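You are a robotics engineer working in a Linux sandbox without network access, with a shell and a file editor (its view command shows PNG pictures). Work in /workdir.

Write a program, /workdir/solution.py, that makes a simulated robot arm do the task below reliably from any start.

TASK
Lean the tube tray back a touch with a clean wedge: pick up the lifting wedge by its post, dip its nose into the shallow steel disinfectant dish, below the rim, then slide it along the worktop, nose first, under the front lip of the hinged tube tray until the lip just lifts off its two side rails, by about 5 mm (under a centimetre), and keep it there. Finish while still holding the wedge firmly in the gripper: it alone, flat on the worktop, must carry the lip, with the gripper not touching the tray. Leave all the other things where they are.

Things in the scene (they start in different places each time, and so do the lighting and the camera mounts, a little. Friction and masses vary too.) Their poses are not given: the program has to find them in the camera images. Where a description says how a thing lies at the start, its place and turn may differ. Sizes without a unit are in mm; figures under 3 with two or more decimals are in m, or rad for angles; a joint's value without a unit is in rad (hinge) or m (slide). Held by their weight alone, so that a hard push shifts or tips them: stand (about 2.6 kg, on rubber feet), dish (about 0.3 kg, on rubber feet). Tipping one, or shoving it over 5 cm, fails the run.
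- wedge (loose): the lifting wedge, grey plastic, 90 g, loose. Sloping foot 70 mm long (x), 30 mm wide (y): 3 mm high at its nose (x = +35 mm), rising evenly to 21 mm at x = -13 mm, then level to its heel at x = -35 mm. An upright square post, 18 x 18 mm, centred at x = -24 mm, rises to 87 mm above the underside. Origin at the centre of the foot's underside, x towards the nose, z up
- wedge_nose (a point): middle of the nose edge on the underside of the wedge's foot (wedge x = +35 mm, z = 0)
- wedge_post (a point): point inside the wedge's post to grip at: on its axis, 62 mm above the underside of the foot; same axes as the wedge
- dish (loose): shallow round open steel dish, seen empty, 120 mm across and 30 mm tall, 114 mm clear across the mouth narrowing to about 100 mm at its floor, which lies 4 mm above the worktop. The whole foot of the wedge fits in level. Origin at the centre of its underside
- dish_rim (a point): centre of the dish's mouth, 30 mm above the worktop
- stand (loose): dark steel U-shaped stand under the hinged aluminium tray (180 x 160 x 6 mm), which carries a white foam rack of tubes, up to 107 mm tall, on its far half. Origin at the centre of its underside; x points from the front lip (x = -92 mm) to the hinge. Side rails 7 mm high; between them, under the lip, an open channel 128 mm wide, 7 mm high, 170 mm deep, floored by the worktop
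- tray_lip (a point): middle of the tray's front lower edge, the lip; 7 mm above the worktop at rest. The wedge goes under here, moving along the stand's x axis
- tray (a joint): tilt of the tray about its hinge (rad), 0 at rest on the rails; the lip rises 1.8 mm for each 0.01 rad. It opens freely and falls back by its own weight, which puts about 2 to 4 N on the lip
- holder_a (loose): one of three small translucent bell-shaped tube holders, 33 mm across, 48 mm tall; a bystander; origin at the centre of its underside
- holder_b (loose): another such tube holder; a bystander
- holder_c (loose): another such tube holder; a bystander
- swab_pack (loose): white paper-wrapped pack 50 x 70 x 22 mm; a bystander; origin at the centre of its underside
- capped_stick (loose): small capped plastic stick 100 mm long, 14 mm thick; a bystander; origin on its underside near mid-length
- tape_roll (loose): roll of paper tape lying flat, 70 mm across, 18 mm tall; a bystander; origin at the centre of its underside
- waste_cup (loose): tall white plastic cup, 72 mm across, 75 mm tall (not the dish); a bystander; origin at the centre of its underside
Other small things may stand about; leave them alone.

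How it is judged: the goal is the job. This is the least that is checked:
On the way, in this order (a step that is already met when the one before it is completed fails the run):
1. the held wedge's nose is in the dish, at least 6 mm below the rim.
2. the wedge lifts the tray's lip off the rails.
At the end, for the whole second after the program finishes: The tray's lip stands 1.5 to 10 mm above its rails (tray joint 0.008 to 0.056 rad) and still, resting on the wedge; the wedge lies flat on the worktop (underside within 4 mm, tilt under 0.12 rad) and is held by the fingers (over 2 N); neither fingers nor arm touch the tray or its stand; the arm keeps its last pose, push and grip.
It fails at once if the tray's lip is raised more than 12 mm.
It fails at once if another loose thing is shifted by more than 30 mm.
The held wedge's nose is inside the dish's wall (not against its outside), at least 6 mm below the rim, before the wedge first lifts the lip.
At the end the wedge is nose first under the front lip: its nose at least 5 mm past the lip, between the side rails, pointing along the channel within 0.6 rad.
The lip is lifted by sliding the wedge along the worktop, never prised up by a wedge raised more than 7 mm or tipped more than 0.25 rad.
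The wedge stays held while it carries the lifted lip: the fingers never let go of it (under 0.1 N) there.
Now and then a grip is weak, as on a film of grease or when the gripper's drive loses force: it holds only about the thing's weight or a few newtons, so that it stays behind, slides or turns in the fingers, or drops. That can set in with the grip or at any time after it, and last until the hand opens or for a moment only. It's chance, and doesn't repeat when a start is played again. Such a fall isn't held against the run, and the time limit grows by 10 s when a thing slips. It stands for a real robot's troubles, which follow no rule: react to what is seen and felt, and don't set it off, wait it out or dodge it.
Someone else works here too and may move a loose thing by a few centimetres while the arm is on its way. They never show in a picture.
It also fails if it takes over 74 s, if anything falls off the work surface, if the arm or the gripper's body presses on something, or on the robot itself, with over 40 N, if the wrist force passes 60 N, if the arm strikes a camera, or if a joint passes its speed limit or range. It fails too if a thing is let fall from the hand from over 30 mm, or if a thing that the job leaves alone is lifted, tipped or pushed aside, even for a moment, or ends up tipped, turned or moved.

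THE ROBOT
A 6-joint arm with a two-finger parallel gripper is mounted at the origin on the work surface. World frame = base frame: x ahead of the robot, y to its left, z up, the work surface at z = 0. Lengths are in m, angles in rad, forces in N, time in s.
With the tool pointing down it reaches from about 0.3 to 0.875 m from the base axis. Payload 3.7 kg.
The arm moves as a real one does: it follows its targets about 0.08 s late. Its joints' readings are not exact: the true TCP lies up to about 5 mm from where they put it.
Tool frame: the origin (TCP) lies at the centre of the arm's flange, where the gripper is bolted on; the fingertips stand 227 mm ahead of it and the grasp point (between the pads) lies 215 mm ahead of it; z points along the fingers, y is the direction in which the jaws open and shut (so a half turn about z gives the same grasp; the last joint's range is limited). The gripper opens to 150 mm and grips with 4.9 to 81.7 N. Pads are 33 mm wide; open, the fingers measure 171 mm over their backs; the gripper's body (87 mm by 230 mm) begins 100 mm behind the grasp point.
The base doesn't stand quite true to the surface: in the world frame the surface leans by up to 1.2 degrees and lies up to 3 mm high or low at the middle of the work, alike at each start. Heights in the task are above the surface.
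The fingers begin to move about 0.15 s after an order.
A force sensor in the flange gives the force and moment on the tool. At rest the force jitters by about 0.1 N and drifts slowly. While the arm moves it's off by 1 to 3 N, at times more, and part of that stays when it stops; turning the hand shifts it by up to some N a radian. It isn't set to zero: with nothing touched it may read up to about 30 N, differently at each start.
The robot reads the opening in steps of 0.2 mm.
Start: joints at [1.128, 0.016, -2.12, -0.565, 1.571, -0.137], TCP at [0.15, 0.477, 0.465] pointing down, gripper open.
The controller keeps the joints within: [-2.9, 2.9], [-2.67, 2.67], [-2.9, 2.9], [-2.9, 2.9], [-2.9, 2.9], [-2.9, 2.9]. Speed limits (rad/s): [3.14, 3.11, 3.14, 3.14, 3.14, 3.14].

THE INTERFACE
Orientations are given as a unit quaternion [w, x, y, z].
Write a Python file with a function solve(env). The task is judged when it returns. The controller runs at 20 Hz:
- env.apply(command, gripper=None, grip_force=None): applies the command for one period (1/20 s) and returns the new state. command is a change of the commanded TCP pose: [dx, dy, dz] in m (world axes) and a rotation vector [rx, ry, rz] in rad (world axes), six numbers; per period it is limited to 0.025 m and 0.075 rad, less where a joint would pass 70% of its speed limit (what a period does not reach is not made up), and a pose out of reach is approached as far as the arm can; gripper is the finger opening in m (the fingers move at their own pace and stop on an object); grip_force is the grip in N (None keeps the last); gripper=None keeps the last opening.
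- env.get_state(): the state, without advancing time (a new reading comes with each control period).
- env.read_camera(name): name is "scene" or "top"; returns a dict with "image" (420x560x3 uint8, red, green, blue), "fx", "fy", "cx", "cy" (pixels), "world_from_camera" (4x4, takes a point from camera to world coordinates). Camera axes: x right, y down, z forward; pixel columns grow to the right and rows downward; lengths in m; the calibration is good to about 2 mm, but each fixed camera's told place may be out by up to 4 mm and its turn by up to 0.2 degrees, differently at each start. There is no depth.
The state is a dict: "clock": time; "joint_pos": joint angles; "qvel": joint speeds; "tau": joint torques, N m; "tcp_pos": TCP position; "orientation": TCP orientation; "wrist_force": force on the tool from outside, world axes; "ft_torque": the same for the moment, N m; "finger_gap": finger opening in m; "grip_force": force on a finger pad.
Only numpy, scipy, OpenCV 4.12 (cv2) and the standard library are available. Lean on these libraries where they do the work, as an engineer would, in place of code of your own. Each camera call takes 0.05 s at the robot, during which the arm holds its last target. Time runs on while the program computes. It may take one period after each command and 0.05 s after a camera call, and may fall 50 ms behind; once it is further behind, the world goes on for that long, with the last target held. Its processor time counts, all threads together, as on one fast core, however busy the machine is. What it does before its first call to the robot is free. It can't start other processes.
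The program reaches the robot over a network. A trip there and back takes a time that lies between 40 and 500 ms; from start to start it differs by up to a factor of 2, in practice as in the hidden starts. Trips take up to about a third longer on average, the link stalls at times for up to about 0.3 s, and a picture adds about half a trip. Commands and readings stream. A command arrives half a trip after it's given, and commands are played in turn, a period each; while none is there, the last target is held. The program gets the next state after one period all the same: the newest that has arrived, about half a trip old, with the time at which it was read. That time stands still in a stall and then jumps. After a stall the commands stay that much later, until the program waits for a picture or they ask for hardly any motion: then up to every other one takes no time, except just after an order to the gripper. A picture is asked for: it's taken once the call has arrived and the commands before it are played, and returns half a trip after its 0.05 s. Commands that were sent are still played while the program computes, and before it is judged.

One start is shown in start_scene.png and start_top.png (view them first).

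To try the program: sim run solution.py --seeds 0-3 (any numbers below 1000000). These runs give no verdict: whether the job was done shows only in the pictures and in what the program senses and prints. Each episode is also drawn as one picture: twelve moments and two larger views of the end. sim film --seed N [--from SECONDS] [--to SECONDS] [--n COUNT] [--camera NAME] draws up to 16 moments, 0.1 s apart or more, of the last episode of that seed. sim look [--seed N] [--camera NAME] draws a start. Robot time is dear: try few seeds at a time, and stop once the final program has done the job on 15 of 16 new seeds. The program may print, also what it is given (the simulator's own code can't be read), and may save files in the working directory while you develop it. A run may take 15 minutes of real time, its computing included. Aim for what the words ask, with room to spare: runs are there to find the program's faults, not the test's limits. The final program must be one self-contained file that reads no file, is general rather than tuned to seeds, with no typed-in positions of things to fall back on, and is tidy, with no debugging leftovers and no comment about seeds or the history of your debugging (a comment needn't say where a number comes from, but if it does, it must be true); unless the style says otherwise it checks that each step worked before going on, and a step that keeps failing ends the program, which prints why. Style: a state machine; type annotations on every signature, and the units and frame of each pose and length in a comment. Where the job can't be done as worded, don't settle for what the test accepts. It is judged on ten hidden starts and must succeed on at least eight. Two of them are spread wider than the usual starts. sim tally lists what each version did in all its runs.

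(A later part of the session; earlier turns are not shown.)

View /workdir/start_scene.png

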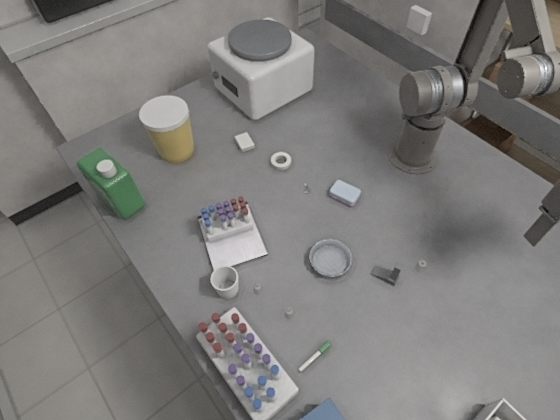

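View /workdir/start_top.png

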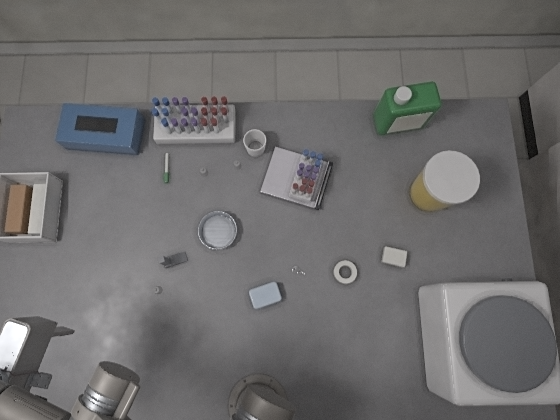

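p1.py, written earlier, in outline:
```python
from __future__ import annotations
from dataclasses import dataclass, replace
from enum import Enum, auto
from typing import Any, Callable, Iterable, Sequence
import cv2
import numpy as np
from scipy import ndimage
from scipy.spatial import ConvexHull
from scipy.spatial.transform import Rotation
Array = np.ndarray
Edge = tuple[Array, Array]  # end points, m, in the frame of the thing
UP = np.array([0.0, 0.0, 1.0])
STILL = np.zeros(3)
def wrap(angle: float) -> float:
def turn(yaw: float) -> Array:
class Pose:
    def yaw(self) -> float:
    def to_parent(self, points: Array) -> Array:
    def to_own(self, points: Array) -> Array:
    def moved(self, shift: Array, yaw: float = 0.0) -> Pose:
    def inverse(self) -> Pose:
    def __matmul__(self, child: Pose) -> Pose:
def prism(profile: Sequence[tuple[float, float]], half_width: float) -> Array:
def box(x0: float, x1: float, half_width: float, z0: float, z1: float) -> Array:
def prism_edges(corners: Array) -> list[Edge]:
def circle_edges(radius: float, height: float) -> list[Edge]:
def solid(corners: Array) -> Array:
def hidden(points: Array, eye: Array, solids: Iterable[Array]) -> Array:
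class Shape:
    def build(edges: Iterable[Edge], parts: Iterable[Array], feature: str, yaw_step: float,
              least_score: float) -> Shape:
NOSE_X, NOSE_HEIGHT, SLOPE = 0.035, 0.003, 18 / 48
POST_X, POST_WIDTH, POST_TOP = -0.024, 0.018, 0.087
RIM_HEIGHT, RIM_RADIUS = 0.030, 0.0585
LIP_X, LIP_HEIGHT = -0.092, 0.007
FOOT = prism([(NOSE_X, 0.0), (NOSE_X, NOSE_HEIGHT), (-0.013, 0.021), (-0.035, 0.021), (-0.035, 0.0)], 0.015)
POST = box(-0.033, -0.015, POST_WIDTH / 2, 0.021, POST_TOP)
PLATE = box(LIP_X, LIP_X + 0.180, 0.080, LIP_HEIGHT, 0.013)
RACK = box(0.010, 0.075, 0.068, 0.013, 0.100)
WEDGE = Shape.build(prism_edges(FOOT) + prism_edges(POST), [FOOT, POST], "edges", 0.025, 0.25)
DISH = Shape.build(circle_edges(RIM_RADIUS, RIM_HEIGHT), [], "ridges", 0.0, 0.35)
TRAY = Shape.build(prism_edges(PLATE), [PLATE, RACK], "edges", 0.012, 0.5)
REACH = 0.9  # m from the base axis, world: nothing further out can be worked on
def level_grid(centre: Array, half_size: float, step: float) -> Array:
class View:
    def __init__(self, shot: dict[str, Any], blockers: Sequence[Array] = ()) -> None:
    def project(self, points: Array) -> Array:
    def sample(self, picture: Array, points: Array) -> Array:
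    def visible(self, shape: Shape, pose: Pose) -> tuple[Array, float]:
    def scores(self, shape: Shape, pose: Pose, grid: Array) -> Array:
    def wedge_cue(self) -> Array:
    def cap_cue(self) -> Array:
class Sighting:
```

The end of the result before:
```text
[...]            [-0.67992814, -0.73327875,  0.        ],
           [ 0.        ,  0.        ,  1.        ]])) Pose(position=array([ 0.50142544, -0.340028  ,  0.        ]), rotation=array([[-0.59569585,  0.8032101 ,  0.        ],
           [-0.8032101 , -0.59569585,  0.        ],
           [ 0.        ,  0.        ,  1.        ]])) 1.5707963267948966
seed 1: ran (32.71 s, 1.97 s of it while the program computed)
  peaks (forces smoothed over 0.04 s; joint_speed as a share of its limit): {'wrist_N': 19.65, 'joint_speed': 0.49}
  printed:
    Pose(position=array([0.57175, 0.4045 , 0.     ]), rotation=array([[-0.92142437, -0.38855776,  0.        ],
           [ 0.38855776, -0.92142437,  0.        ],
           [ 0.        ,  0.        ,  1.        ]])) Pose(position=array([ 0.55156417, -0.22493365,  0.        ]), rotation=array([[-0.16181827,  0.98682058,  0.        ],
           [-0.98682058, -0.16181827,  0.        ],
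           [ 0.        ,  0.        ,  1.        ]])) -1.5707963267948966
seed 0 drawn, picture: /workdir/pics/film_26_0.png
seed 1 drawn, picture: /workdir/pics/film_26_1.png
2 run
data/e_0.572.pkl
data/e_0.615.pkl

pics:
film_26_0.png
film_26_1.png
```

```bash
cd /workdir; python3 -c "import matplotlib" ; cat > pl.py <<'E'
import pickle,glob,numpy as np,cv2
np.set_printoptions(precision=2,suppress=True,linewidth=200)
T=[]
for f in sorted(glob.glob('data/e_*')):
    log,shots,w,ty=pickle.load(open(f,'rb'));ax=np.array([np.cos(ty),np.sin(ty),0]);lat=np.array([-ax[1],ax[0],0]);B=np.array([ax,lat,[0,0,1]])
    print(f);k=[i for i,s in enumerate(log) if s['tag']=='touch'][0];f0=log[k-1]['wrist_force'];m0=log[k-1]['ft_torque'];p0=log[k-1]['goal']
    for i,s in enumerate(log):
        if i%{'touch':3,'back':3,'slide':3,'end':5,'grip':3}.get(s['tag'],12)==0:
            print(s['tag'],f"{s['clock']:.2f}",B@(s['goal']-p0)*1000,B@(s['tcp_pos']-p0)*1000,B@(s['wrist_force']-f0),B@(s['ft_torque']-m0)*10,f"{s['finger_gap']*1000:.1f} {s['grip_force']:.1f}")
    for c in (0,1):
        r=[]
        for n in ('hover','lift','dish','tray','front','end'):
            sh=shots[n][c];P=shots[n][2]['tcp_pos']-[0,0,.25];M=sh['world_from_camera'];q=(P-M[:3,3])@M[:3,:3];u=(q[0]/q[2]*sh['fx']+sh['cx'],q[1]/q[2]*sh['fy']+sh['cy'])
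            r.append(cv2.resize(cv2.getRectSubPix(sh['image'],(150,150),u)[...,::-1],None,fx=2.1,fy=2.1,interpolation=cv2.INTER_CUBIC))
        T.append(np.hstack(r))
cv2.imwrite('z.png',np.vstack(T))
E
python3 pl.py
```

View /workdir/z.png

View /workdir/pics/film_26_1.png

```text
data/e_0.572.pkl
 0.00 [-456.44 -509.38  171.66] [-456.44 -509.38  171.66] [ 4.09  0.26 -1.28] [ 0.45  0.46 -0.34] 149.9 0.0
hover 3.17 [-454.76 -421.95  149.23] [-456.29 -493.1   169.05] [ 3.77 -1.   -0.81] [-0.34  0.47 -0.42] 136.5 0.0
hover 3.75 [-449.82 -164.77   83.24] [-451.78 -288.91  115.28] [ 3.1   1.56 -1.67] [ 0.46  0.25 -0.41] 70.1 0.0
hover 4.38 [-447.78  -58.6    56.  ] [-447.    -69.7    58.41] [ 3.99  1.12 -0.98] [ 1.41  0.45 -0.32] 69.9 0.0
down 5.56 [-447.78  -58.6    -0.82] [-448.    -58.49   41.32] [ 3.88  0.9  -0.2 ] [ 0.57  0.39 -0.36] 69.9 0.0
down 6.17 [-447.78  -58.6   -14.  ] [-447.9   -58.62  -14.14] [ 4.22 -0.2  -1.19] [ 0.36  0.42 -0.27] 69.9 0.0
grip 6.33 [-447.78  -58.6   -14.  ] [-447.89  -58.62  -13.56] [ 3.79 -0.48 -1.29] [ 0.48  0.35 -0.37] 69.9 0.0
grip 6.47 [-447.78  -58.6   -14.  ] [-447.89  -58.63  -13.39] [ 3.74 -0.39 -1.15] [ 0.55  0.27 -0.42] 69.9 0.0
grip 6.62 [-447.78  -58.6   -14.  ] [-447.89  -58.62  -13.38] [ 3.56 -0.53 -1.13] [ 0.56  0.32 -0.27] 56.5 0.0
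grip 6.76 [-447.78  -58.6   -14.  ] [-447.89  -58.62  -13.38] [ 3.72 -0.59 -1.16] [ 0.55  0.38 -0.3 ] 33.5 0.0
grip 6.92 [-447.78  -58.6   -14.  ] [-447.91  -58.63  -13.32] [ 3.56 -0.38 -1.11] [-0.1   0.24 -0.19] 17.9 29.8
grip 7.08 [-447.78  -58.6   -14.  ] [-447.91  -58.63  -13.32] [ 3.69 -0.36 -0.92] [-0.45  0.08 -0.28] 17.9 29.8
grip 7.22 [-447.78  -58.6   -14.  ] [-447.91  -58.63  -13.32] [ 3.45 -0.31 -0.94] [-0.23  0.23 -0.28] 17.9 29.8
grip 7.38 [-447.78  -58.6   -14.  ] [-447.92  -58.61  -13.29] [ 3.66 -0.47 -1.61] [-0.29  0.28 -0.23] 17.9 29.8
lift 7.97 [-447.78  -58.6    48.36] [-447.96  -58.57   12.4 ] [ 3.56  0.85 -2.3 ] [ 0.73  0.35 -0.44] 17.9 29.8
lift 8.57 [-447.78  -58.6    56.  ] [-447.99  -58.52   57.65] [ 4.25 -0.06 -2.63] [ 0.45  0.21 -0.49] 17.9 29.8
todish 9.78 [-431.21  -56.74   56.  ] [-447.42  -58.83   55.83] [ 3.65 -0.87 -1.55] [ 0.51  0.93 -0.33] 17.9 29.8
todish 10.36 [-340.48  -46.57   56.  ] [-391.77  -52.66   54.98] [ 2.49  1.78 -2.18] [ 0.56  0.59 -0.36] 17.9 29.8
todish 10.98 [-227.09  -33.85   56.  ] [-274.58  -39.39   55.24] [ 0.92  1.33 -1.72] [ 0.76  0.7  -0.07] 17.9 29.8
todish 11.55 [-166.07  -27.01   56.  ] [-186.05  -29.38   55.36] [-0.63  0.27 -1.73] [ 0.73  0.54 -0.19] 17.9 29.8
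todish 12.18 [-164.7   -26.86   56.  ] [-166.78  -27.37   56.28] [-0.45  0.04 -2.45] [0.83 0.8  0.13] 17.9 29.8
dip 13.39 [-164.7   -26.86   23.14] [-167.05  -27.1    48.44] [-1.28 -0.22 -1.65] [ 0.58  0.78 -0.08] 17.9 29.8
dip 13.99 [-164.7   -26.86    0.  ] [-166.98  -27.38    0.63] [-0.97  0.32 -2.55] [ 0.75  0.84 -0.13] 17.9 29.8
dip 15.18 [-164.7   -26.86    4.44] [-167.    -27.33    0.77] [-1.23 -0.15 -2.  ] [ 0.85  0.77 -0.04] 17.9 29.8
totray 15.77 [-136.27  -22.22   56.  ] [-166.97  -27.45   49.59] [-1.85  0.08 -2.92] [ 1.26  0.9  -0.2 ] 17.9 29.8
totray 16.38 [ 0.  0. 56.] [-96.75 -16.26  55.68] [ 1.11  0.61 -2.18] [ 1.28 -0.19 -0.08] 17.9 29.8
totray 17.57 [ 0.    0.   49.45] [-92.01 -15.02  56.37] [-0.94 -0.34 -2.46] [ 0.57  1.44 -0.15] 17.9 29.8
totray 18.17 [0.   0.   1.69] [-91.91 -14.36  21.14] [ 2.21 -3.14 23.36] [-7.53 -9.85 -0.58] 17.9 30.0
totray 18.75 [0. 0. 0.] [-91.98 -15.    -0.15] [-0.12  0.46  1.  ] [ 0.76 -0.63 -0.1 ] 17.9 30.2
touch 19.06 [ 0.   0.  -0.2] [-92.01 -15.03   0.28] [-0.13  0.14 -0.28] [-0.02  0.29  0.04] 17.9 29.9
touch 19.22 [ 0.   0.  -0.8] [-92.01 -15.05   0.32] [ 0.09  0.46 -0.23] [ 0.69  0.59 -0.05] 17.9 29.9
touch 19.38 [ 0.   0.  -1.4] [-92.01 -15.05   0.32] [ 0.05  0.33 -0.18] [ 0.44  0.43 -0.16] 17.9 29.9
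touch 19.52 [ 0.  0. -2.] [-92.01 -14.98   0.22] [ 0.43  0.12 -0.15] [-0.41  0.07 -0.23] 17.9 29.9
touch 19.68 [ 0.   0.  -2.6] [-91.98 -14.75  -0.2 ] [ 0.11 -1.85  5.52] [-4.4  -0.69 -0.28] 17.9 30.9
touch 19.82 [ 0.   0.  -2.6] [-91.98 -14.59  -0.34] [ 0.21 -2.07  7.97] [-5.6  -0.81 -0.31] 17.9 31.3
touch 19.98 [ 0.   0.  -2.6] [-91.99 -14.49  -0.41] [ 0.2  -2.42  9.19] [-6.39 -0.66 -0.26] 17.9 31.6
touch 20.12 [ 0.   0.  -2.6] [-91.99 -14.49  -0.4 ] [-0.04 -2.48  9.21] [-6.43 -0.63 -0.23] 17.9 31.6
touch 20.27 [ 0.   0.  -2.6] [-91.99 -14.49  -0.4 ] [-0.1  -2.42  9.24] [-6.39 -0.76 -0.21] 17.9 31.6
back 20.42 [ 0.    0.   -2.45] [-91.99 -14.49  -0.4 ] [-0.03 -2.23  9.09] [-6.35 -0.64 -0.28] 17.9 31.6
back 20.57 [ 0.   0.  -2.3] [-91.99 -14.49  -0.4 ] [ 0.11 -2.46  8.99] [-6.22 -0.79 -0.22] 17.9 31.6
back 20.73 [ 0.    0.   -2.15] [-91.99 -14.49  -0.4 ] [ 0.31 -2.51  9.1 ] [-6.54 -0.75 -0.33] 17.9 31.6
back 20.87 [ 0.  0. -2.] [-91.99 -14.49  -0.4 ] [ 0.3  -2.27  9.23] [-6.25 -0.63 -0.22] 17.9 31.6
back 21.02 [ 0.    0.   -1.85] [-91.99 -14.49  -0.4 ] [ 0.27 -2.37  9.1 ] [-6.59 -0.66 -0.26] 17.9 31.6
back 21.17 [ 0.   0.  -1.7] [-91.99 -14.49  -0.4 ] [ 0.07 -2.42  9.31] [-6.26 -0.73 -0.29] 17.9 31.6
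back 21.32 [ 0.    0.   -1.55] [-91.99 -14.49  -0.4 ] [ 0.17 -2.35  9.16] [-6.39 -0.81 -0.19] 17.9 31.6
back 21.48 [ 0.   0.  -1.4] [-91.99 -14.51  -0.41] [-0.18 -2.04  9.45] [-5.56 -0.18 -0.26] 17.9 31.6
back 21.62 [ 0.    0.   -1.25] [-91.98 -14.54  -0.37] [-0.03 -1.5   8.09] [-3.94  0.27 -0.15] 17.9 31.5
back 21.77 [ 0.   0.  -1.1] [-91.98 -14.57  -0.34] [-0.25 -0.85  7.25] [-2.37  0.58  0.08] 17.9 31.3
back 21.93 [ 0.    0.   -0.95] [-91.98 -14.6   -0.32] [-0.23 -0.69  6.35] [-1.25  0.97 -0.06] 17.9 31.2
back 22.07 [ 0.   0.  -0.8] [-91.98 -14.63  -0.3 ] [-0.64 -0.05  5.72] [-0.39  1.47  0.09] 17.9 31.1
back 22.22 [ 0.    0.   -0.65] [-91.98 -14.67  -0.28] [-0.64 -0.11  4.9 ] [0.3  1.78 0.02] 17.9 31.0
back 22.37 [ 0.   0.  -0.5] [-91.98 -14.71  -0.27] [-0.78  0.21  4.25] [0.79 1.83 0.03] 17.9 30.9
back 22.52 [ 0.    0.   -0.35] [-91.98 -14.75  -0.26] [-0.41  0.35  3.84] [1.38 1.98 0.01] 17.9 30.8
back 22.68 [ 0.   0.  -0.2] [-91.96 -14.86  -0.21] [-0.91  0.93  2.86] [2.98 2.   0.1 ] 17.9 30.5
back 22.82 [ 0.    0.   -0.05] [-91.94 -14.94  -0.14] [-0.73  1.18  1.5 ] [2.79 1.49 0.16] 17.9 30.2
back 22.97 [0.   0.   0.75] [-91.84 -14.99  -0.1 ] [-1.2   0.83  0.57] [2.22 1.92 0.03] 17.9 30.1
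back 23.11 [0.   0.   0.75] [-91.84 -15.03   0.03] [-1.35  0.59  0.1 ] [ 1.57  2.03 -0.08] 17.9 29.9
back 23.27 [0.   0.   0.75] [-91.81 -15.18   0.68] [-1.46  0.31  0.26] [ 0.49  2.61 -0.1 ] 17.9 29.9
back 23.43 [0.   0.   0.75] [-91.81 -15.19   0.93] [-1.37  0.35  0.02] [ 0.54  2.42 -0.22] 17.9 29.9
back 23.57 [0.   0.   0.75] [-91.81 -15.17   0.95] [-1.38  0.45  0.04] [ 0.3   2.5  -0.24] 17.9 29.9
slide 24.32 [0.4  0.   0.75] [-91.81 -14.98   1.16] [-1.36  0.21  0.26] [-0.1   1.41 -0.28] 17.9 29.9
slide 24.48 [1.6  0.   0.75] [-91.81 -14.97   1.17] [-0.86  0.26 -0.05] [-0.05  1.48 -0.25] 17.9 29.9
slide 24.62 [2.8  0.   0.75] [-91.4  -14.87   1.17] [-1.67  0.44 -0.37] [ 0.69  2.69 -0.06] 17.9 29.9
slide 24.77 [4.   0.   0.75] [-90.84 -14.75   1.17] [-1.52  0.69 -0.16] [ 0.62  2.7  -0.18] 17.9 29.9
slide 24.92 [5.2  0.   0.75] [-90.21 -14.88   0.92] [-1.52  0.7  -0.36] [ 1.35  2.35 -0.1 ] 17.9 29.9
slide 25.07 [6.4  0.   0.75] [-89.6  -15.11   0.98] [-1.58  0.93 -0.21] [ 0.86  2.72 -0.19] 17.9 29.9
slide 25.23 [7.6  0.   0.75] [-89.07 -15.21   1.05] [-1.72  0.5  -0.04] [ 0.66  2.8  -0.26] 17.9 29.9
slide 25.38 [8.8  0.   0.75] [-88.52 -15.28   1.07] [-1.93  0.39 -0.53] [ 0.72  2.71 -0.2 ] 17.9 29.9
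slide 25.52 [10.    0.    0.75] [-88.   -15.34   1.07] [-1.89  0.44 -0.51] [ 0.73  2.65 -0.31] 17.9 29.9
slide 25.67 [11.2   0.    0.75] [-87.45 -15.4    1.07] [-1.86  0.91 -0.38] [ 0.87  2.67 -0.34] 17.9 29.9
slide 25.82 [12.4   0.    0.75] [-86.87 -15.46   1.06] [-1.94  0.77 -0.28] [ 0.86  2.82 -0.18] 17.9 29.9
slide 25.98 [13.6   0.    0.75] [-86.32 -15.52   1.06] [-2.1   0.88 -0.8 ] [ 0.89  2.68 -0.15] 17.9 29.9
slide 26.12 [14.8   0.    0.75] [-85.8  -15.58   1.05] [-1.39  0.78 -0.79] [ 0.87  2.69 -0.06] 17.9 29.9
slide 26.27 [16.    0.    0.75] [-85.25 -15.63   1.05] [-1.68  0.91 -0.66] [ 0.65  2.91 -0.21] 17.9 29.9
slide 26.43 [17.2   0.    0.75] [-84.71 -15.68   1.04] [-1.42  0.57 -0.77] [ 0.86  2.66 -0.2 ] 17.9 29.9
slide 26.57 [18.4   0.    0.75] [-84.16 -15.74   1.04] [-1.26  0.61 -0.93] [ 0.77  2.69 -0.14] 17.9 29.9
slide 26.73 [19.6   0.    0.75] [-83.61 -15.79   1.03] [-1.35  0.56 -0.67] [ 0.84  2.75 -0.14] 17.9 29.9
slide 26.80 [20.8   0.    0.75] [-83.34 -15.82   1.03] [-0.96  0.44 -0.32] [ 0.78  2.8  -0.12] 17.9 29.9
slide 27.02 [22.    0.    0.75] [-82.56 -15.89   1.02] [-1.47  0.45 -0.81] [ 0.81  2.66 -0.33] 17.9 29.9
slide 27.17 [23.2   0.    0.75] [-82.26 -15.92   1.02] [-1.18  0.53 -0.67] [ 0.78  2.8  -0.1 ] 17.9 29.9
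slide 27.32 [24.4   0.    0.75] [-81.67 -15.98   1.01] [-1.37  0.56 -1.1 ] [ 0.96  2.91 -0.26] 17.9 29.9
slide 27.48 [25.6   0.    0.75] [-81.12 -16.03   1.  ] [-1.46  0.38 -0.97] [0.94 2.88 0.06] 17.9 29.9
slide 27.60 [26.8   0.    0.75] [-80.66 -16.07   1.  ] [-1.38  0.38 -0.92] [ 0.74  2.81 -0.08] 17.9 29.9
slide 27.77 [28.    0.    0.75] [-80.03 -16.12   0.99] [-1.5   0.24 -0.5 ] [ 0.88  3.01 -0.16] 17.9 29.9
slide 27.93 [29.2   0.    0.75] [-79.48 -16.17   0.99] [-1.76  0.39 -0.58] [ 0.61  2.96 -0.13] 17.9 29.9
slide 28.07 [30.4   0.    0.75] [-78.97 -16.22   0.98] [-1.61  0.67 -0.6 ] [ 0.71  2.83 -0.17] 17.9 29.9
slide 28.19 [31.6   0.    0.75] [-78.52 -16.25   0.98] [-1.95  0.82 -0.8 ] [ 1.    3.04 -0.2 ] 17.9 29.9
slide 28.35 [32.8   0.    0.75] [-77.94 -16.3    0.97] [-1.57  1.12 -0.78] [ 0.85  2.97 -0.3 ] 17.9 29.9
slide 28.52 [34.    0.    0.75] [-77.34 -16.35   0.96] [-1.11  1.02 -0.54] [0.73 2.89 0.01] 17.9 29.9
slide 28.67 [35.2   0.    0.75] [-76.79 -16.4    0.95] [-1.14  0.64 -1.17] [ 0.9   3.03 -0.38] 17.9 29.9
slide 28.82 [36.4   0.    0.75] [-76.22 -16.45   0.95] [-1.41  0.79 -1.1 ] [ 0.87  2.97 -0.2 ] 17.9 29.9
slide 28.97 [37.6   0.    0.75] [-75.71 -16.49   0.94] [-1.56  0.84 -1.39] [ 0.91  2.98 -0.13] 17.9 29.9
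slide 29.09 [38.8   0.    0.75] [-75.26 -16.52   0.94] [-1.98  1.02 -1.17] [ 0.81  2.86 -0.31] 17.9 29.9
slide 29.27 [40.    0.    0.75] [-74.62 -16.57   0.93] [-1.83  0.77 -1.15] [ 0.89  3.   -0.21] 17.9 29.9
slide 29.42 [41.2   0.    0.75] [-74.08 -16.61   0.92] [-1.91  0.49 -1.09] [ 0.84  3.09 -0.02] 17.9 29.9
end 29.68 [42.    0.    0.75] [-73.15 -16.68   0.91] [-1.77  0.79 -0.92] [ 0.81  3.19 -0.32] 17.9 29.9
end 29.93 [42.    0.    0.75] [-72.48 -16.73   0.9 ] [-1.34  0.35 -0.9 ] [ 0.82  3.05 -0.26] 17.9 29.9
end 30.17 [42.    0.    0.75] [-72.48 -16.73   0.9 ] [-1.42  0.63 -1.  ] [ 0.73  3.03 -0.3 ] 17.9 29.9
end 30.43 [42.    0.    0.75] [-72.48 -16.73   0.91] [-1.19  0.73 -1.04] [ 0.79  3.09 -0.22] 17.9 29.9
end 30.66 [42.    0.    0.75] [-72.48 -16.73   0.9 ] [-1.39  0.59 -1.08] [ 0.69  3.03 -0.17] 17.9 29.9
data/e_0.615.pkl
 0.00 [-275.89 -768.42  171.66] [-275.89 -768.42  171.66] [-3.15 -6.25  0.56] [-1.56  1.72  0.15] 149.9 0.0
hover 3.02 [-285.72 -732.47  163.32] [-278.33 -759.6   170.82] [-2.03 -6.8   0.8 ] [-2.07  1.7   0.19] 126.6 0.0
hover 3.62 [-323.75 -593.28  131.03] [-307.02 -654.42  146.13] [-2.74 -4.96 -0.7 ] [-1.27  1.38  0.09] 70.1 0.0
hover 4.22 [-371.97 -416.78   90.1 ] [-353.5  -481.61  105.07] [-1.67 -0.39  0.95] [0.02 0.82 0.09] 69.9 0.0
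hover 4.83 [-406.14 -291.76   61.09] [-395.48 -327.09   69.41] [-0.06  0.25 -0.43] [ 0.3  -0.1   0.16] 69.9 0.0
down 5.92 [-412.14 -269.79   55.12] [-412.16 -269.64   56.57] [1.12 0.07 0.3 ] [-0.38 -0.5   0.02] 69.9 0.0
down 6.53 [-412.14 -269.79  -13.12] [-412.25 -269.86   10.07] [ 2.2   0.28 -0.14] [-0.25 -0.64 -0.1 ] 69.9 0.0
grip 7.12 [-412.14 -269.79  -14.  ] [-412.24 -269.86  -13.45] [ 1.58 -0.64  0.25] [-0.5  -0.62 -0.01] 69.9 0.0
grip 7.27 [-412.14 -269.79  -14.  ] [-412.25 -269.86  -13.33] [ 1.31 -0.88  0.11] [-0.54 -0.46  0.1 ] 69.9 0.0
grip 7.42 [-412.14 -269.79  -14.  ] [-412.25 -269.85  -13.31] [ 1.34 -0.61 -0.13] [-0.48 -0.64  0.19] 52.2 0.0
grip 7.57 [-412.14 -269.79  -14.  ] [-412.25 -269.85  -13.32] [ 1.28 -0.37  0.19] [-0.42 -0.48  0.04] 26.0 0.0
grip 7.72 [-412.14 -269.79  -14.  ] [-412.26 -269.85  -13.19] [ 1.57 -0.67  0.6 ] [-1.01 -2.01 -0.04] 18.1 29.7
grip 7.86 [-412.14 -269.79  -14.  ] [-412.26 -269.85  -13.19] [ 1.47 -0.59  0.52] [-1.08 -1.82  0.06] 18.1 29.7
grip 8.03 [-412.14 -269.79  -14.  ] [-412.26 -269.85  -13.19] [ 1.46 -0.42  0.62] [-1.3  -2.14  0.16] 18.1 29.7
grip 8.18 [-412.14 -269.79  -14.  ] [-412.26 -269.85  -13.19] [ 1.17 -0.52  0.59] [-1.01 -1.93  0.06] 18.1 29.7
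lift 8.32 [-412.14 -269.79  -10.53] [-412.26 -269.85  -13.19] [ 1.13 -0.62  0.6 ] [-1.16 -1.88  0.34] 18.1 29.7
lift 8.93 [-412.14 -269.79   56.  ] [-412.39 -269.76   41.76] [ 1.63 -0.13  0.38] [-0.27 -0.45  0.13] 18.1 29.6
lift 9.52 [-412.14 -269.79   56.  ] [-412.4  -269.75   57.08] [ 1.41  0.23 -0.65] [-0.24 -0.39  0.19] 18.1 29.6
todish 10.62 [-259.52 -316.03   56.  ] [-322.88 -297.89   53.8 ] [ 1.24  1.32 -0.29] [-0.41 -0.89  0.1 ] 18.1 29.6
todish 11.22 [-259.52 -316.03   56.  ] [-260.4  -315.7    56.64] [ 0.52  0.06 -1.04] [ 0.01 -0.16  0.07] 18.1 29.6
dip 12.31 [-259.52 -316.03   14.  ] [-259.6  -316.12   35.33] [ 0.13 -0.16 -0.07] [-0.35  0.    0.23] 18.1 29.6
dip 12.92 [-259.52 -316.03    0.  ] [-259.65 -316.05    0.39] [ 0.19  0.17 -0.17] [-0.2  -0.21  0.12] 18.1 29.6
dip 14.02 [-259.52 -316.03   16.37] [-259.62 -316.07    1.11] [-0.04  0.29 -0.35] [0.19 0.15 0.03] 18.1 29.6
totray 14.59 [-238.17 -290.03   56.  ] [-259.42 -315.81   58.94] [ 0.02 -0.76 -0.39] [-0.89  0.07  0.22] 18.1 29.6
totray 15.21 [-78.36 -95.43  56.  ] [-147.73 -180.59   56.46] [ 0.84 -0.55 -0.06] [-0.39 -0.21  0.26] 18.1 29.6
totray 15.82 [ 0.  0. 56.] [-4.3  -6.86 56.09] [ 1.43  0.8  -0.47] [ 0.89 -1.11  0.03] 18.1 29.6
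totray 16.93 [ 0.    0.   54.31] [-0.36 -0.11 56.72] [-0.08 -0.36 -0.84] [-0.58 -0.2   0.08] 18.1 29.6
totray 17.52 [0.   0.   6.55] [-0.35 -0.12 24.3 ] [ 0.16 -0.64 -1.38] [-0.14 -0.32  0.23] 18.1 29.6
totray 18.12 [0. 0. 0.] [-0.36 -0.07  0.57] [-0.11  0.14  0.01] [-0.22  0.15  0.01] 18.1 29.6
touch 18.57 [ 0.   0.  -0.4] [-0.3  -0.05  0.57] [0.02 0.22 0.26] [-0.16 -0.13  0.24] 18.1 29.6
touch 18.73 [ 0.  0. -1.] [-0.18  0.    0.63] [ 0.09 -0.11 -0.25] [-0.07 -0.13  0.25] 18.1 29.6
touch 18.85 [ 0.   0.  -1.6] [-0.15  0.    0.84] [ 0.14  0.08 -0.22] [-0.14 -0.26  0.11] 18.1 29.6
touch 19.02 [ 0.   0.  -2.2] [-0.14 -0.03  0.05] [ 0.37  0.51 -0.48] [-0.1  -0.25  0.08] 18.1 29.6
touch 19.18 [ 0.   0.  -2.8] [-0.14 -0.04 -0.99] [-0.08 -0.05 -0.32] [-0.12 -0.14 -0.06] 18.1 29.6
touch 19.32 [ 0.   0.  -3.4] [-0.14 -0.03 -1.7 ] [ 0.17 -0.02 -0.59] [-0.23 -0.07  0.31] 18.1 29.6
touch 19.47 [ 0.  0. -4.] [-0.14 -0.03 -2.34] [ 0.39 -0.14 -0.48] [-0.24  0.1   0.08] 18.1 29.6
touch 19.62 [ 0.   0.  -4.6] [-0.14 -0.03 -2.95] [-0.35  0.15 -0.13] [-0.13  0.22  0.02] 18.1 29.6
touch 19.77 [ 0.   0.  -5.2] [-0.14 -0.03 -3.6 ] [-0.01 -0.09  0.01] [-0.13  0.08  0.28] 18.1 29.6
touch 19.93 [ 0.   0.  -5.8] [-0.14 -0.03 -4.2 ] [0.04 0.11 0.1 ] [-0.15  0.18  0.13] 18.1 29.6
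touch 20.07 [ 0.   0.  -6.4] [-0.14 -0.03 -4.77] [-0.23  0.07 -0.05] [-0.3   0.14  0.21] 18.1 29.6
touch 20.23 [ 0.  0. -7.] [-0.16  0.06 -5.05] [ 0.32 -0.69  2.85] [-1.73 -0.93  0.19] 18.1 29.7
touch 20.37 [ 0.   0.  -7.4] [-0.18  0.18 -5.09] [ 0.69 -1.14  7.06] [-3.98 -0.89 -0.02] 18.1 29.7
touch 20.52 [ 0.   0.  -7.4] [-0.21  0.31 -5.11] [ 0.24 -1.14  9.58] [-5.31 -1.18 -0.11] 18.1 29.7
touch 20.68 [ 0.   0.  -7.4] [-0.22  0.32 -5.11] [ 0.18 -1.22  9.26] [-5.37 -1.2  -0.24] 18.1 29.7
touch 20.82 [ 0.   0.  -7.4] [-0.22  0.32 -5.11] [ 0.37 -1.17  9.38] [-5.45 -1.09 -0.15] 18.1 29.7
back 20.98 [ 0.    0.   -7.35] [-0.22  0.32 -5.11] [ 0.18 -1.25  9.22] [-5.39 -1.06 -0.14] 18.1 29.7
back 21.12 [ 0.   0.  -7.2] [-0.22  0.32 -5.11] [ 0.32 -1.32  9.28] [-5.27 -1.18 -0.15] 18.1 29.7
back 21.27 [ 0.    0.   -7.05] [-0.22  0.32 -5.11] [ 0.04 -1.27  9.38] [-5.42 -1.12 -0.33] 18.1 29.7
back 21.43 [ 0.   0.  -6.9] [-0.21  0.32 -5.11] [-0.01 -1.23  9.29] [-5.46 -1.02 -0.13] 18.1 29.7
back 21.57 [ 0.    0.   -6.75] [-0.22  0.32 -5.11] [ 0.05 -1.18  9.35] [-5.4  -1.04 -0.15] 18.1 29.7
back 21.73 [ 0.   0.  -6.6] [-0.22  0.32 -5.11] [ 0.09 -1.15  9.47] [-5.48 -1.19 -0.31] 18.1 29.7
back 21.88 [ 0.    0.   -6.45] [-0.22  0.32 -5.11] [ 0.34 -1.21  8.94] [-5.41 -1.26 -0.28] 18.1 29.7
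back 22.02 [ 0.   0.  -6.3] [-0.22  0.32 -5.11] [ 0.04 -1.18  9.33] [-5.44 -1.17 -0.27] 18.1 29.7
back 22.15 [ 0.    0.   -6.15] [-0.22  0.33 -5.11] [ 0.03 -1.28  9.82] [-4.8  -0.61 -0.07] 18.1 29.7
back 22.15 [ 0.  0. -6.] [-0.22  0.33 -5.11] [ 0.03 -1.28  9.82] [-4.8  -0.61 -0.07] 18.1 29.7
back 22.47 [ 0.    0.   -5.85] [-0.22  0.3  -5.09] [-0.69 -0.1   8.02] [-1.93  1.19  0.07] 18.1 29.7
back 22.62 [ 0.   0.  -5.7] [-0.21  0.25 -5.06] [-0.97  0.65  6.48] [0.15 2.1  0.14] 18.1 29.7
back 22.77 [ 0.    0.   -5.55] [-0.21  0.22 -5.04] [-0.89  0.96  5.82] [1.16 2.2  0.25] 18.1 29.7
back 22.93 [ 0.   0.  -5.4] [-0.19  0.19 -5.03] [-0.87  1.23  5.79] [1.76 1.25 0.13] 18.1 29.7
back 23.06 [ 0.    0.   -5.25] [-0.17  0.09 -5.03] [0.39 1.26 4.84] [2.02 0.37 0.06] 18.1 29.6
back 23.23 [ 0.   0.  -5.1] [-0.14 -0.04 -5.03] [0.11 0.39 2.68] [1.09 0.16 0.02] 18.1 29.6
back 23.38 [ 0.    0.   -4.95] [-0.12 -0.11 -5.02] [0.1  0.29 0.73] [ 0.47  0.24 -0.08] 18.1 29.6
back 23.52 [ 0.    0.   -4.25] [-0.11 -0.17 -4.97] [ 0.14 -0.15 -0.41] [-0.19 -0.1   0.08] 18.1 29.6
back 23.67 [ 0.    0.   -4.25] [-0.09 -0.26 -4.27] [ 0.9 -0.1 -0.6] [-0.23 -0.1  -0.12] 18.1 29.6
back 23.80 [ 0.    0.   -4.25] [-0.09 -0.28 -3.82] [ 0.77  0.17 -0.34] [-0.25 -0.3   0.04] 18.1 29.6
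back 23.96 [ 0.    0.   -4.25] [-0.09 -0.25 -3.79] [ 0.39  0.26 -0.57] [-0.13 -0.2  -0.09] 18.1 29.6
back 24.06 [ 0.    0.   -4.25] [-0.12 -0.16 -3.67] [ 0.79  0.26 -0.97] [-0.09 -0.23  0.13] 18.1 29.6
slide 24.93 [ 1.2   0.   -4.25] [-0.14 -0.04 -3.53] [ 0.7   0.23 -0.66] [-0.01 -0.32 -0.09] 18.1 29.6
slide 25.07 [ 2.4   0.   -4.25] [ 0.51  0.17 -3.47] [ 0.63  0.44 -0.82] [-0.11 -0.16  0.18] 18.1 29.6
slide 25.22 [ 3.6   0.   -4.25] [ 1.63  0.3  -3.34] [ 0.49  0.24 -0.64] [-0.21 -0.19  0.14] 18.1 29.6
slide 25.37 [ 4.8   0.   -4.25] [ 2.85  0.09 -3.51] [ 0.34 -0.04 -0.62] [-0.14 -0.04 -0.1 ] 18.1 29.6
slide 25.52 [ 6.    0.   -4.25] [ 4.13  0.02 -3.51] [ 0.18  0.11 -0.39] [-0.25 -0.06  0.12] 18.1 29.6
slide 25.68 [ 7.2   0.   -4.25] [ 5.33 -0.01 -3.52] [ 0.2   0.1  -0.15] [-0.07 -0.01  0.01] 18.1 29.6
slide 25.82 [ 8.4   0.   -4.25] [ 6.53 -0.02 -3.52] [ 0.41 -0.17  0.01] [-0.12 -0.09  0.11] 18.1 29.6
slide 25.98 [ 9.6   0.   -4.25] [ 7.73 -0.03 -3.52] [ 0.47 -0.16  0.43] [-0.19 -0.1   0.27] 18.1 29.6
slide 26.12 [10.8   0.   -4.25] [ 8.93 -0.03 -3.51] [0.09 0.32 0.24] [-0.1   0.07  0.15] 18.1 29.6
slide 26.27 [12.    0.   -4.25] [10.13 -0.03 -3.52] [ 0.61 -0.06 -0.44] [-0.29 -0.14  0.09] 18.1 29.6
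slide 26.42 [13.2   0.   -4.25] [11.26 -0.03 -3.51] [ 0.79  0.07 -0.46] [-0.08 -0.15  0.02] 18.1 29.6
slide 26.57 [14.4   0.   -4.25] [12.46 -0.03 -3.51] [ 0.81 -0.02 -0.41] [-0.16 -0.16  0.1 ] 18.1 29.6
slide 26.73 [15.6   0.   -4.25] [13.73 -0.03 -3.51] [ 0.77 -0.03 -0.6 ] [-0.41 -0.21  0.16] 18.1 29.6
slide 26.87 [16.8   0.   -4.25] [14.86 -0.03 -3.51] [ 1.07 -0.1  -0.73] [-0.17 -0.43  0.17] 18.1 29.6
slide 26.92 [18.    0.   -4.25] [15.26 -0.03 -3.51] [ 0.72  0.15 -0.76] [-0.35 -0.29  0.17] 18.1 29.6
slide 27.17 [19.2   0.   -4.25] [16.73 -0.03 -3.52] [ 0.27  0.21 -0.88] [-0.1  -0.08  0.3 ] 18.1 29.6
slide 27.32 [20.4   0.   -4.25] [16.98 -0.02 -3.53] [-0.06  0.29 -1.12] [0.07 0.12 0.03] 18.1 29.6
slide 27.48 [21.6   0.   -4.25] [18.29 -0.04 -3.52] [-0.   -0.26 -0.37] [-0.14 -0.12  0.11] 18.1 29.6
slide 27.61 [22.8   0.   -4.25] [19.41 -0.03 -3.5 ] [ 0.03 -0.21 -0.3 ] [-0.2   0.12  0.14] 18.1 29.6
slide 27.77 [24.    0.   -4.25] [20.73 -0.04 -3.53] [ 0.23 -0.24 -1.01] [-0.26  0.56  0.2 ] 18.1 29.6
slide 27.93 [25.2   0.   -4.25] [21.87 -0.09 -3.66] [-0.15 -0.42 -1.52] [-0.22  2.43  0.09] 18.1 29.6
slide 28.07 [26.4   0.   -4.25] [22.94 -0.13 -3.76] [-0.78 -0.14 -1.98] [-0.4   3.93  0.02] 17.9 29.7
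slide 28.23 [27.6   0.   -4.25] [24.21 -0.13 -3.75] [-0.23 -0.31 -2.73] [-0.36  3.41  0.17] 17.9 29.8
slide 28.38 [28.8   0.   -4.25] [25.37 -0.13 -3.71] [-1.94  0.14 -2.74] [-0.49  6.81  0.28] 17.9 29.8
slide 28.42 [30.    0.   -4.25] [25.7  -0.13 -3.7 ] [-1.76 -0.45 -2.68] [-0.54  6.83  0.15] 17.9 29.8
slide 28.66 [31.2   0.   -4.25] [27.73 -0.08 -3.64] [-2.16  0.4  -3.24] [-0.4   6.85  0.25] 17.9 29.8
slide 28.82 [32.4   0.   -4.25] [28.82 -0.05 -3.59] [-2.09 -0.57 -3.57] [-0.73  6.98  0.19] 17.9 29.8
slide 28.98 [33.6   0.   -4.25] [29.89 -0.04 -3.54] [-2.19 -0.24 -3.26] [-0.66  6.61  0.06] 17.9 29.8
slide 29.12 [34.8   0.   -4.25] [31.12 -0.03 -3.52] [-1.76  0.13 -3.04] [-0.55  6.43  0.36] 17.9 29.8
slide 29.27 [36.    0.   -4.25] [32.27 -0.03 -3.52] [-1.53  0.2  -3.41] [-0.63  6.36  0.2 ] 17.9 29.8
slide 29.42 [37.2   0.   -4.25] [33.46 -0.03 -3.51] [-1.6   0.22 -3.31] [-0.47  6.28  0.29] 17.9 29.8
slide 29.57 [38.4   0.   -4.25] [34.73 -0.03 -3.51] [-1.42 -0.47 -3.62] [-0.68  6.3   0.11] 17.9 29.8
slide 29.72 [39.6   0.   -4.25] [35.86 -0.03 -3.52] [-1.69  0.07 -3.97] [-0.35  6.23  0.14] 17.9 29.8
slide 29.88 [40.8   0.   -4.25] [37.12 -0.03 -3.51] [-2.24 -0.59 -3.51] [-0.51  6.35  0.17] 17.9 29.8
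slide 30.02 [42.    0.   -4.25] [38.32 -0.03 -3.49] [-2.   -0.33 -3.08] [-0.48  6.26  0.21] 17.9 29.8
end 30.07 [42.    0.   -4.25] [38.66 -0.02 -3.49] [-1.67  0.19 -3.24] [-0.41  6.19  0.07] 17.9 29.8
end 30.15 [42.    0.   -4.25] [39.32 -0.02 -3.48] [-1.69 -0.1  -2.77] [-0.32  6.29 -0.02] 17.9 29.8
end 30.57 [42.    0.   -4.25] [41.92 -0.01 -3.45] [-1.91  0.41 -2.79] [-0.32  6.32  0.24] 17.9 29.8
end 30.82 [42.    0.   -4.25] [41.92 -0.01 -3.45] [-2.07  0.55 -2.68] [-0.53  6.4   0.26] 17.9 29.8
end 31.07 [42.    0.   -4.25] [41.92 -0.01 -3.45] [-1.99  0.4  -2.6 ] [-0.33  6.1   0.04] 17.9 29.8
Traceback (most recent call last):
  File "<string>", line 1, in <module>
    import matplotlib
ModuleNotFoundError: No module named 'matplotlib'
```

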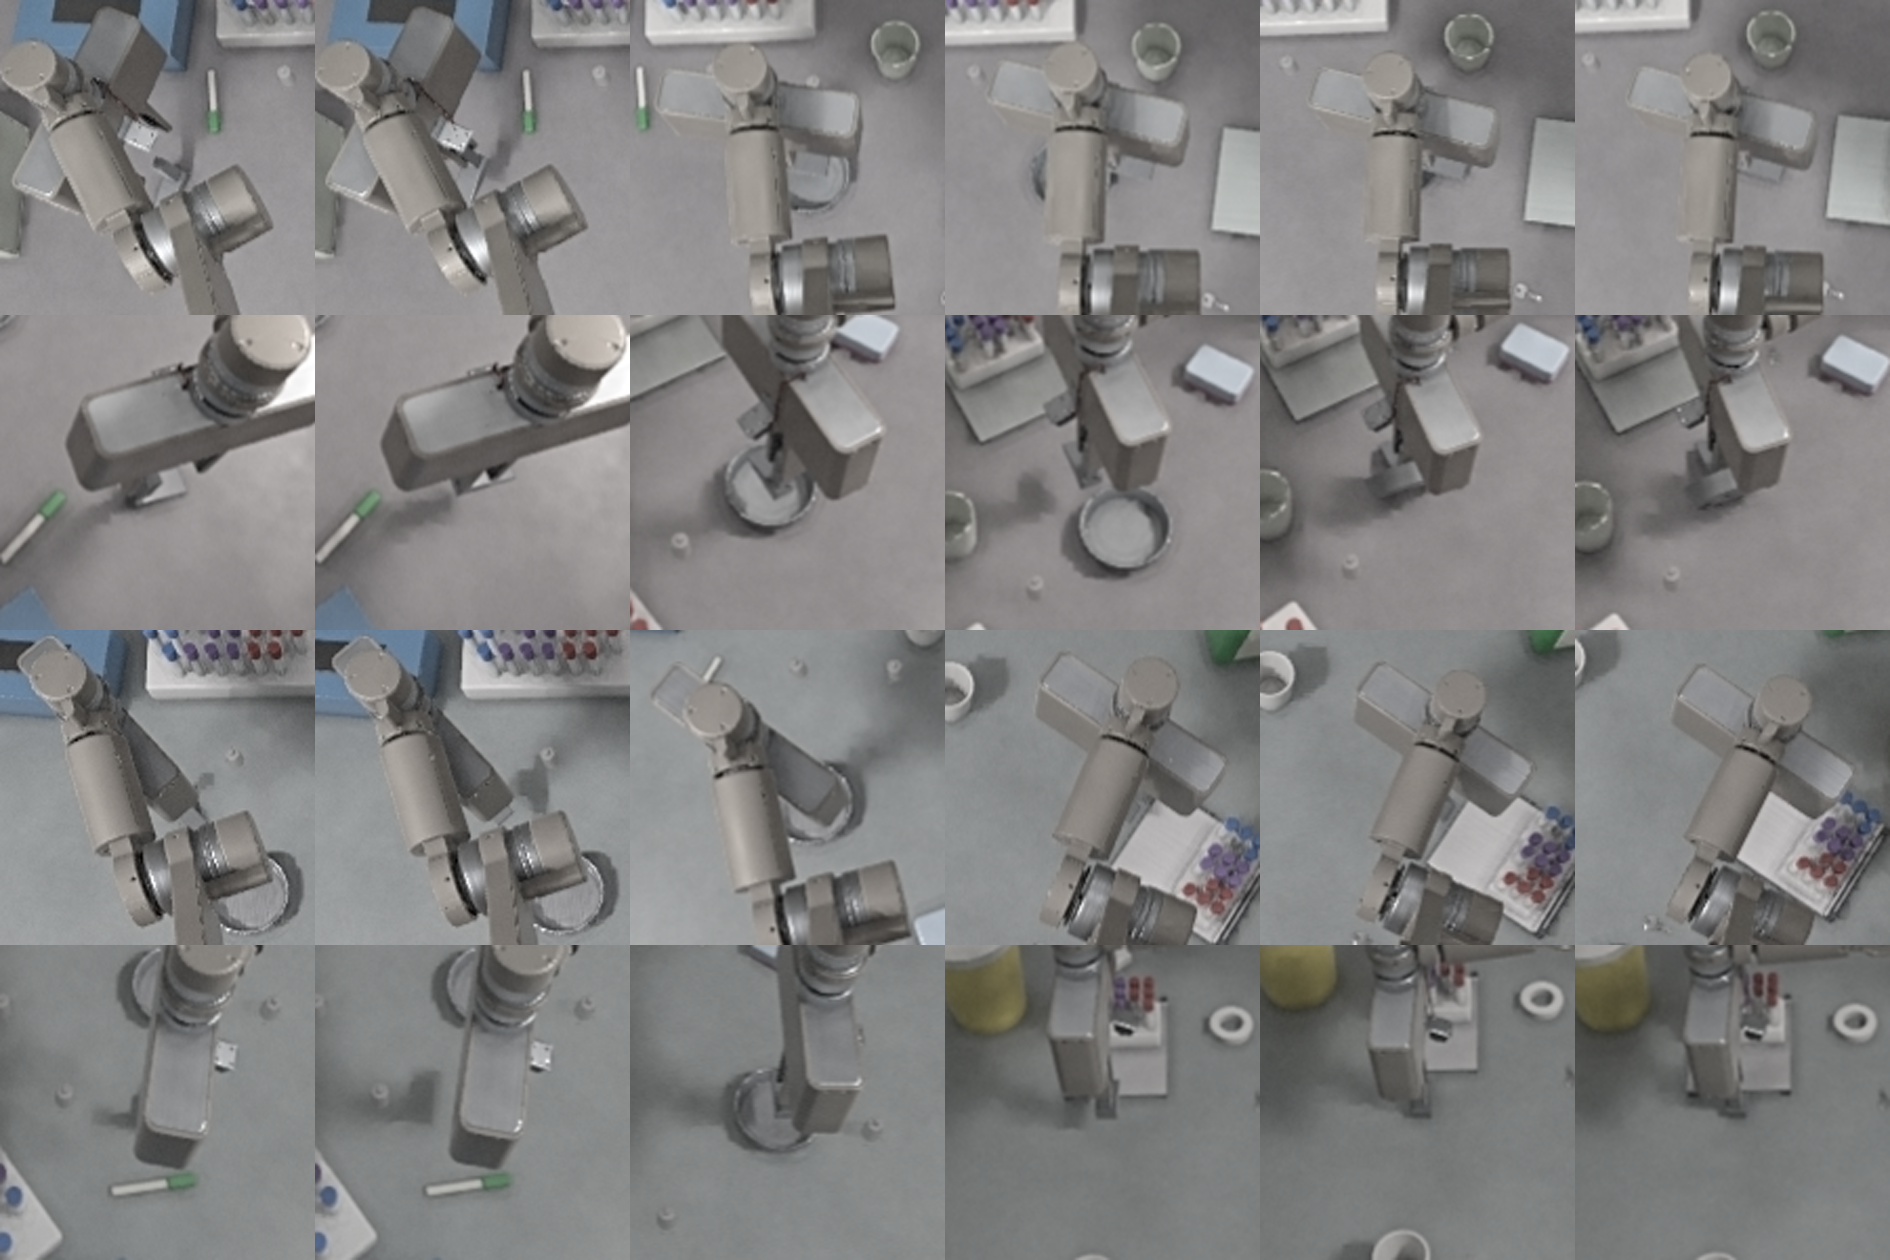

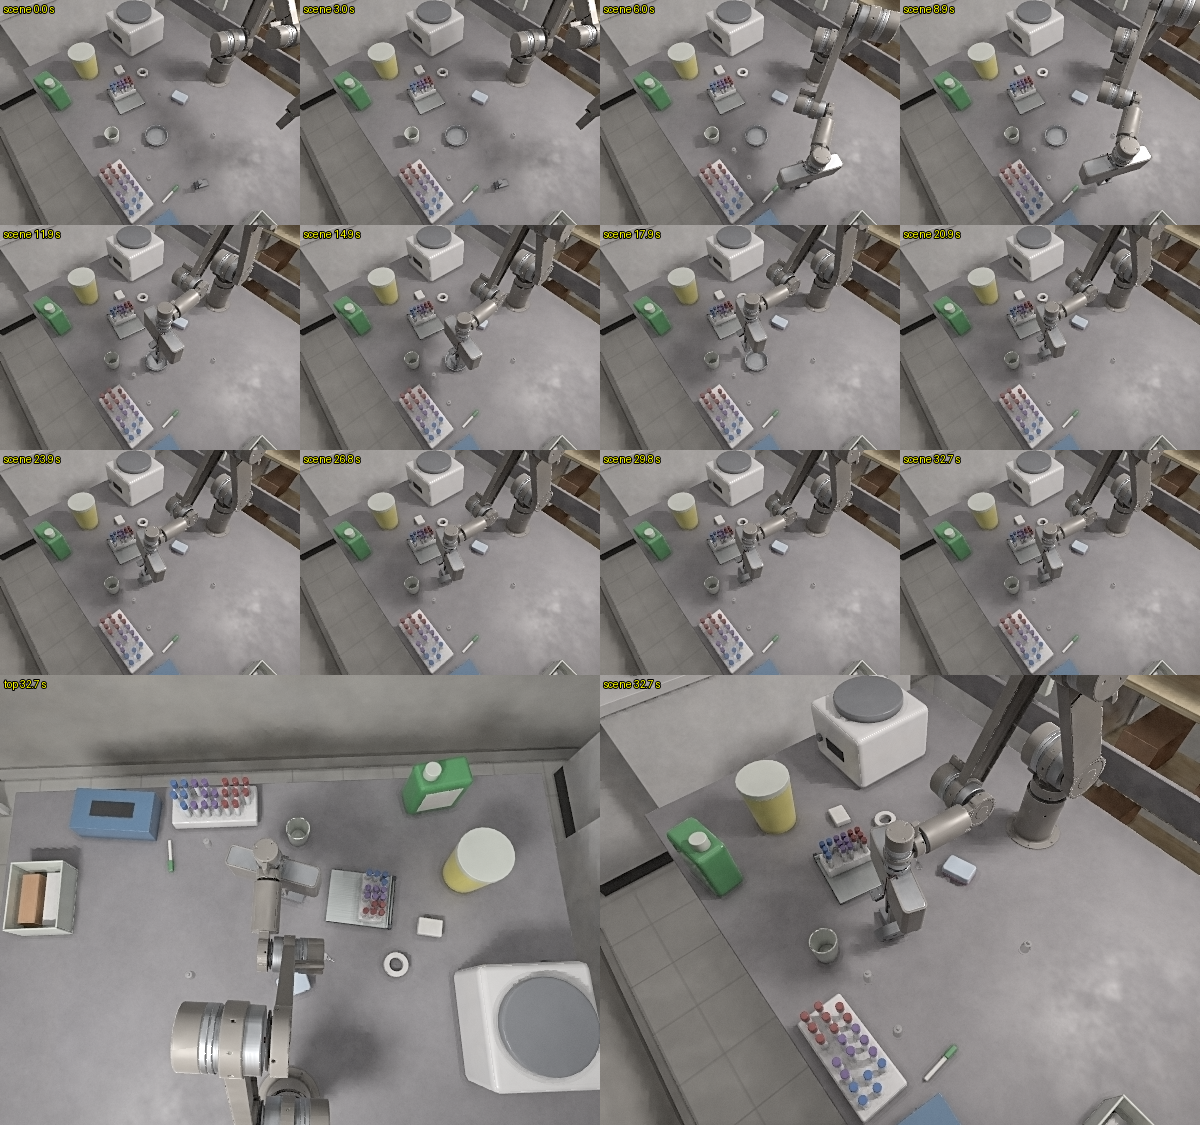

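```bash
cd /workdir; cat > t5.py <<'E'
from p1 import *
import pickle,glob
for f in sorted(glob.glob('data/e_*')):
    log,shots,w,ty=pickle.load(open(f,'rb'));t=find_tray([View(s) for s in shots['start'][:2]])
    for ref in('start','front'):
      for c in (0,1):
        a,b=View(shots[ref][c]),View(shots['end'][c]);T=t.poses[c]
        P=level_grid(np.array([.042,0,.103]),.07,.005).reshape(-1,3);P=P[abs(P[:,0]-.042)<.04]
        uv=a.project(T.to_parent(P));r=P-[.088,0,.010];J=a.project(T.to_parent(P+np.cross([0,1,0],r)*.001/.18))-uv
        m=cv2.erode(a.cap_cue()*b.cap_cue(),np.ones((2,2)));k=m[uv[:,1].round().astype(int),uv[:,0].round().astype(int)]>0
        if k.sum()==0:print('none');continue
        out=[]
        for g in (lambda v:cv2.cvtColor(v.image,cv2.COLOR_RGB2GRAY),lambda v:v.image):
            p,s,e=cv2.calcOpticalFlowPyrLK(g(a),g(b),uv[k].astype(np.float32),None,winSize=(9,9),maxLevel=0)
            l=((p-uv[k])*J[k]).sum(1)/(J[k]**2).sum(1);out.append(np.percentile(l,[25,50,75]).round(1))
        print(f,ref,c,k.sum(),np.linalg.norm(J[0]).round(2),out)
E
python3 t5.py
```

```text
data/e_0.572.pkl start 0 13 0.2 [array([-44.4,  -3. ,  -2. ]), array([-15.8,  -2.7,  -1.9])]
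data/e_0.572.pkl start 1 81 0.24 [array([-0.1,  0.4,  1.1]), array([-0. ,  0.5,  1.2])]
data/e_0.572.pkl front 0 15 0.2 [array([-0.5, -0.3, -0.1]), array([-0.5, -0.3, -0.1])]
data/e_0.572.pkl front 1 81 0.24 [array([-0.1, -0. ,  0.2]), array([-0.1, -0. ,  0.2])]
data/e_0.615.pkl start 0 18 0.21 [array([ 5.1,  6.2, 16. ]), array([ 5. ,  6.3, 16.9])]
data/e_0.615.pkl start 1 2 0.22 [array([4.4, 4.5, 4.5]), array([4.4, 4.4, 4.5])]
data/e_0.615.pkl front 0 18 0.21 [array([4.6, 7.1, 8.6]), array([4.6, 6.7, 8.3])]
none
```

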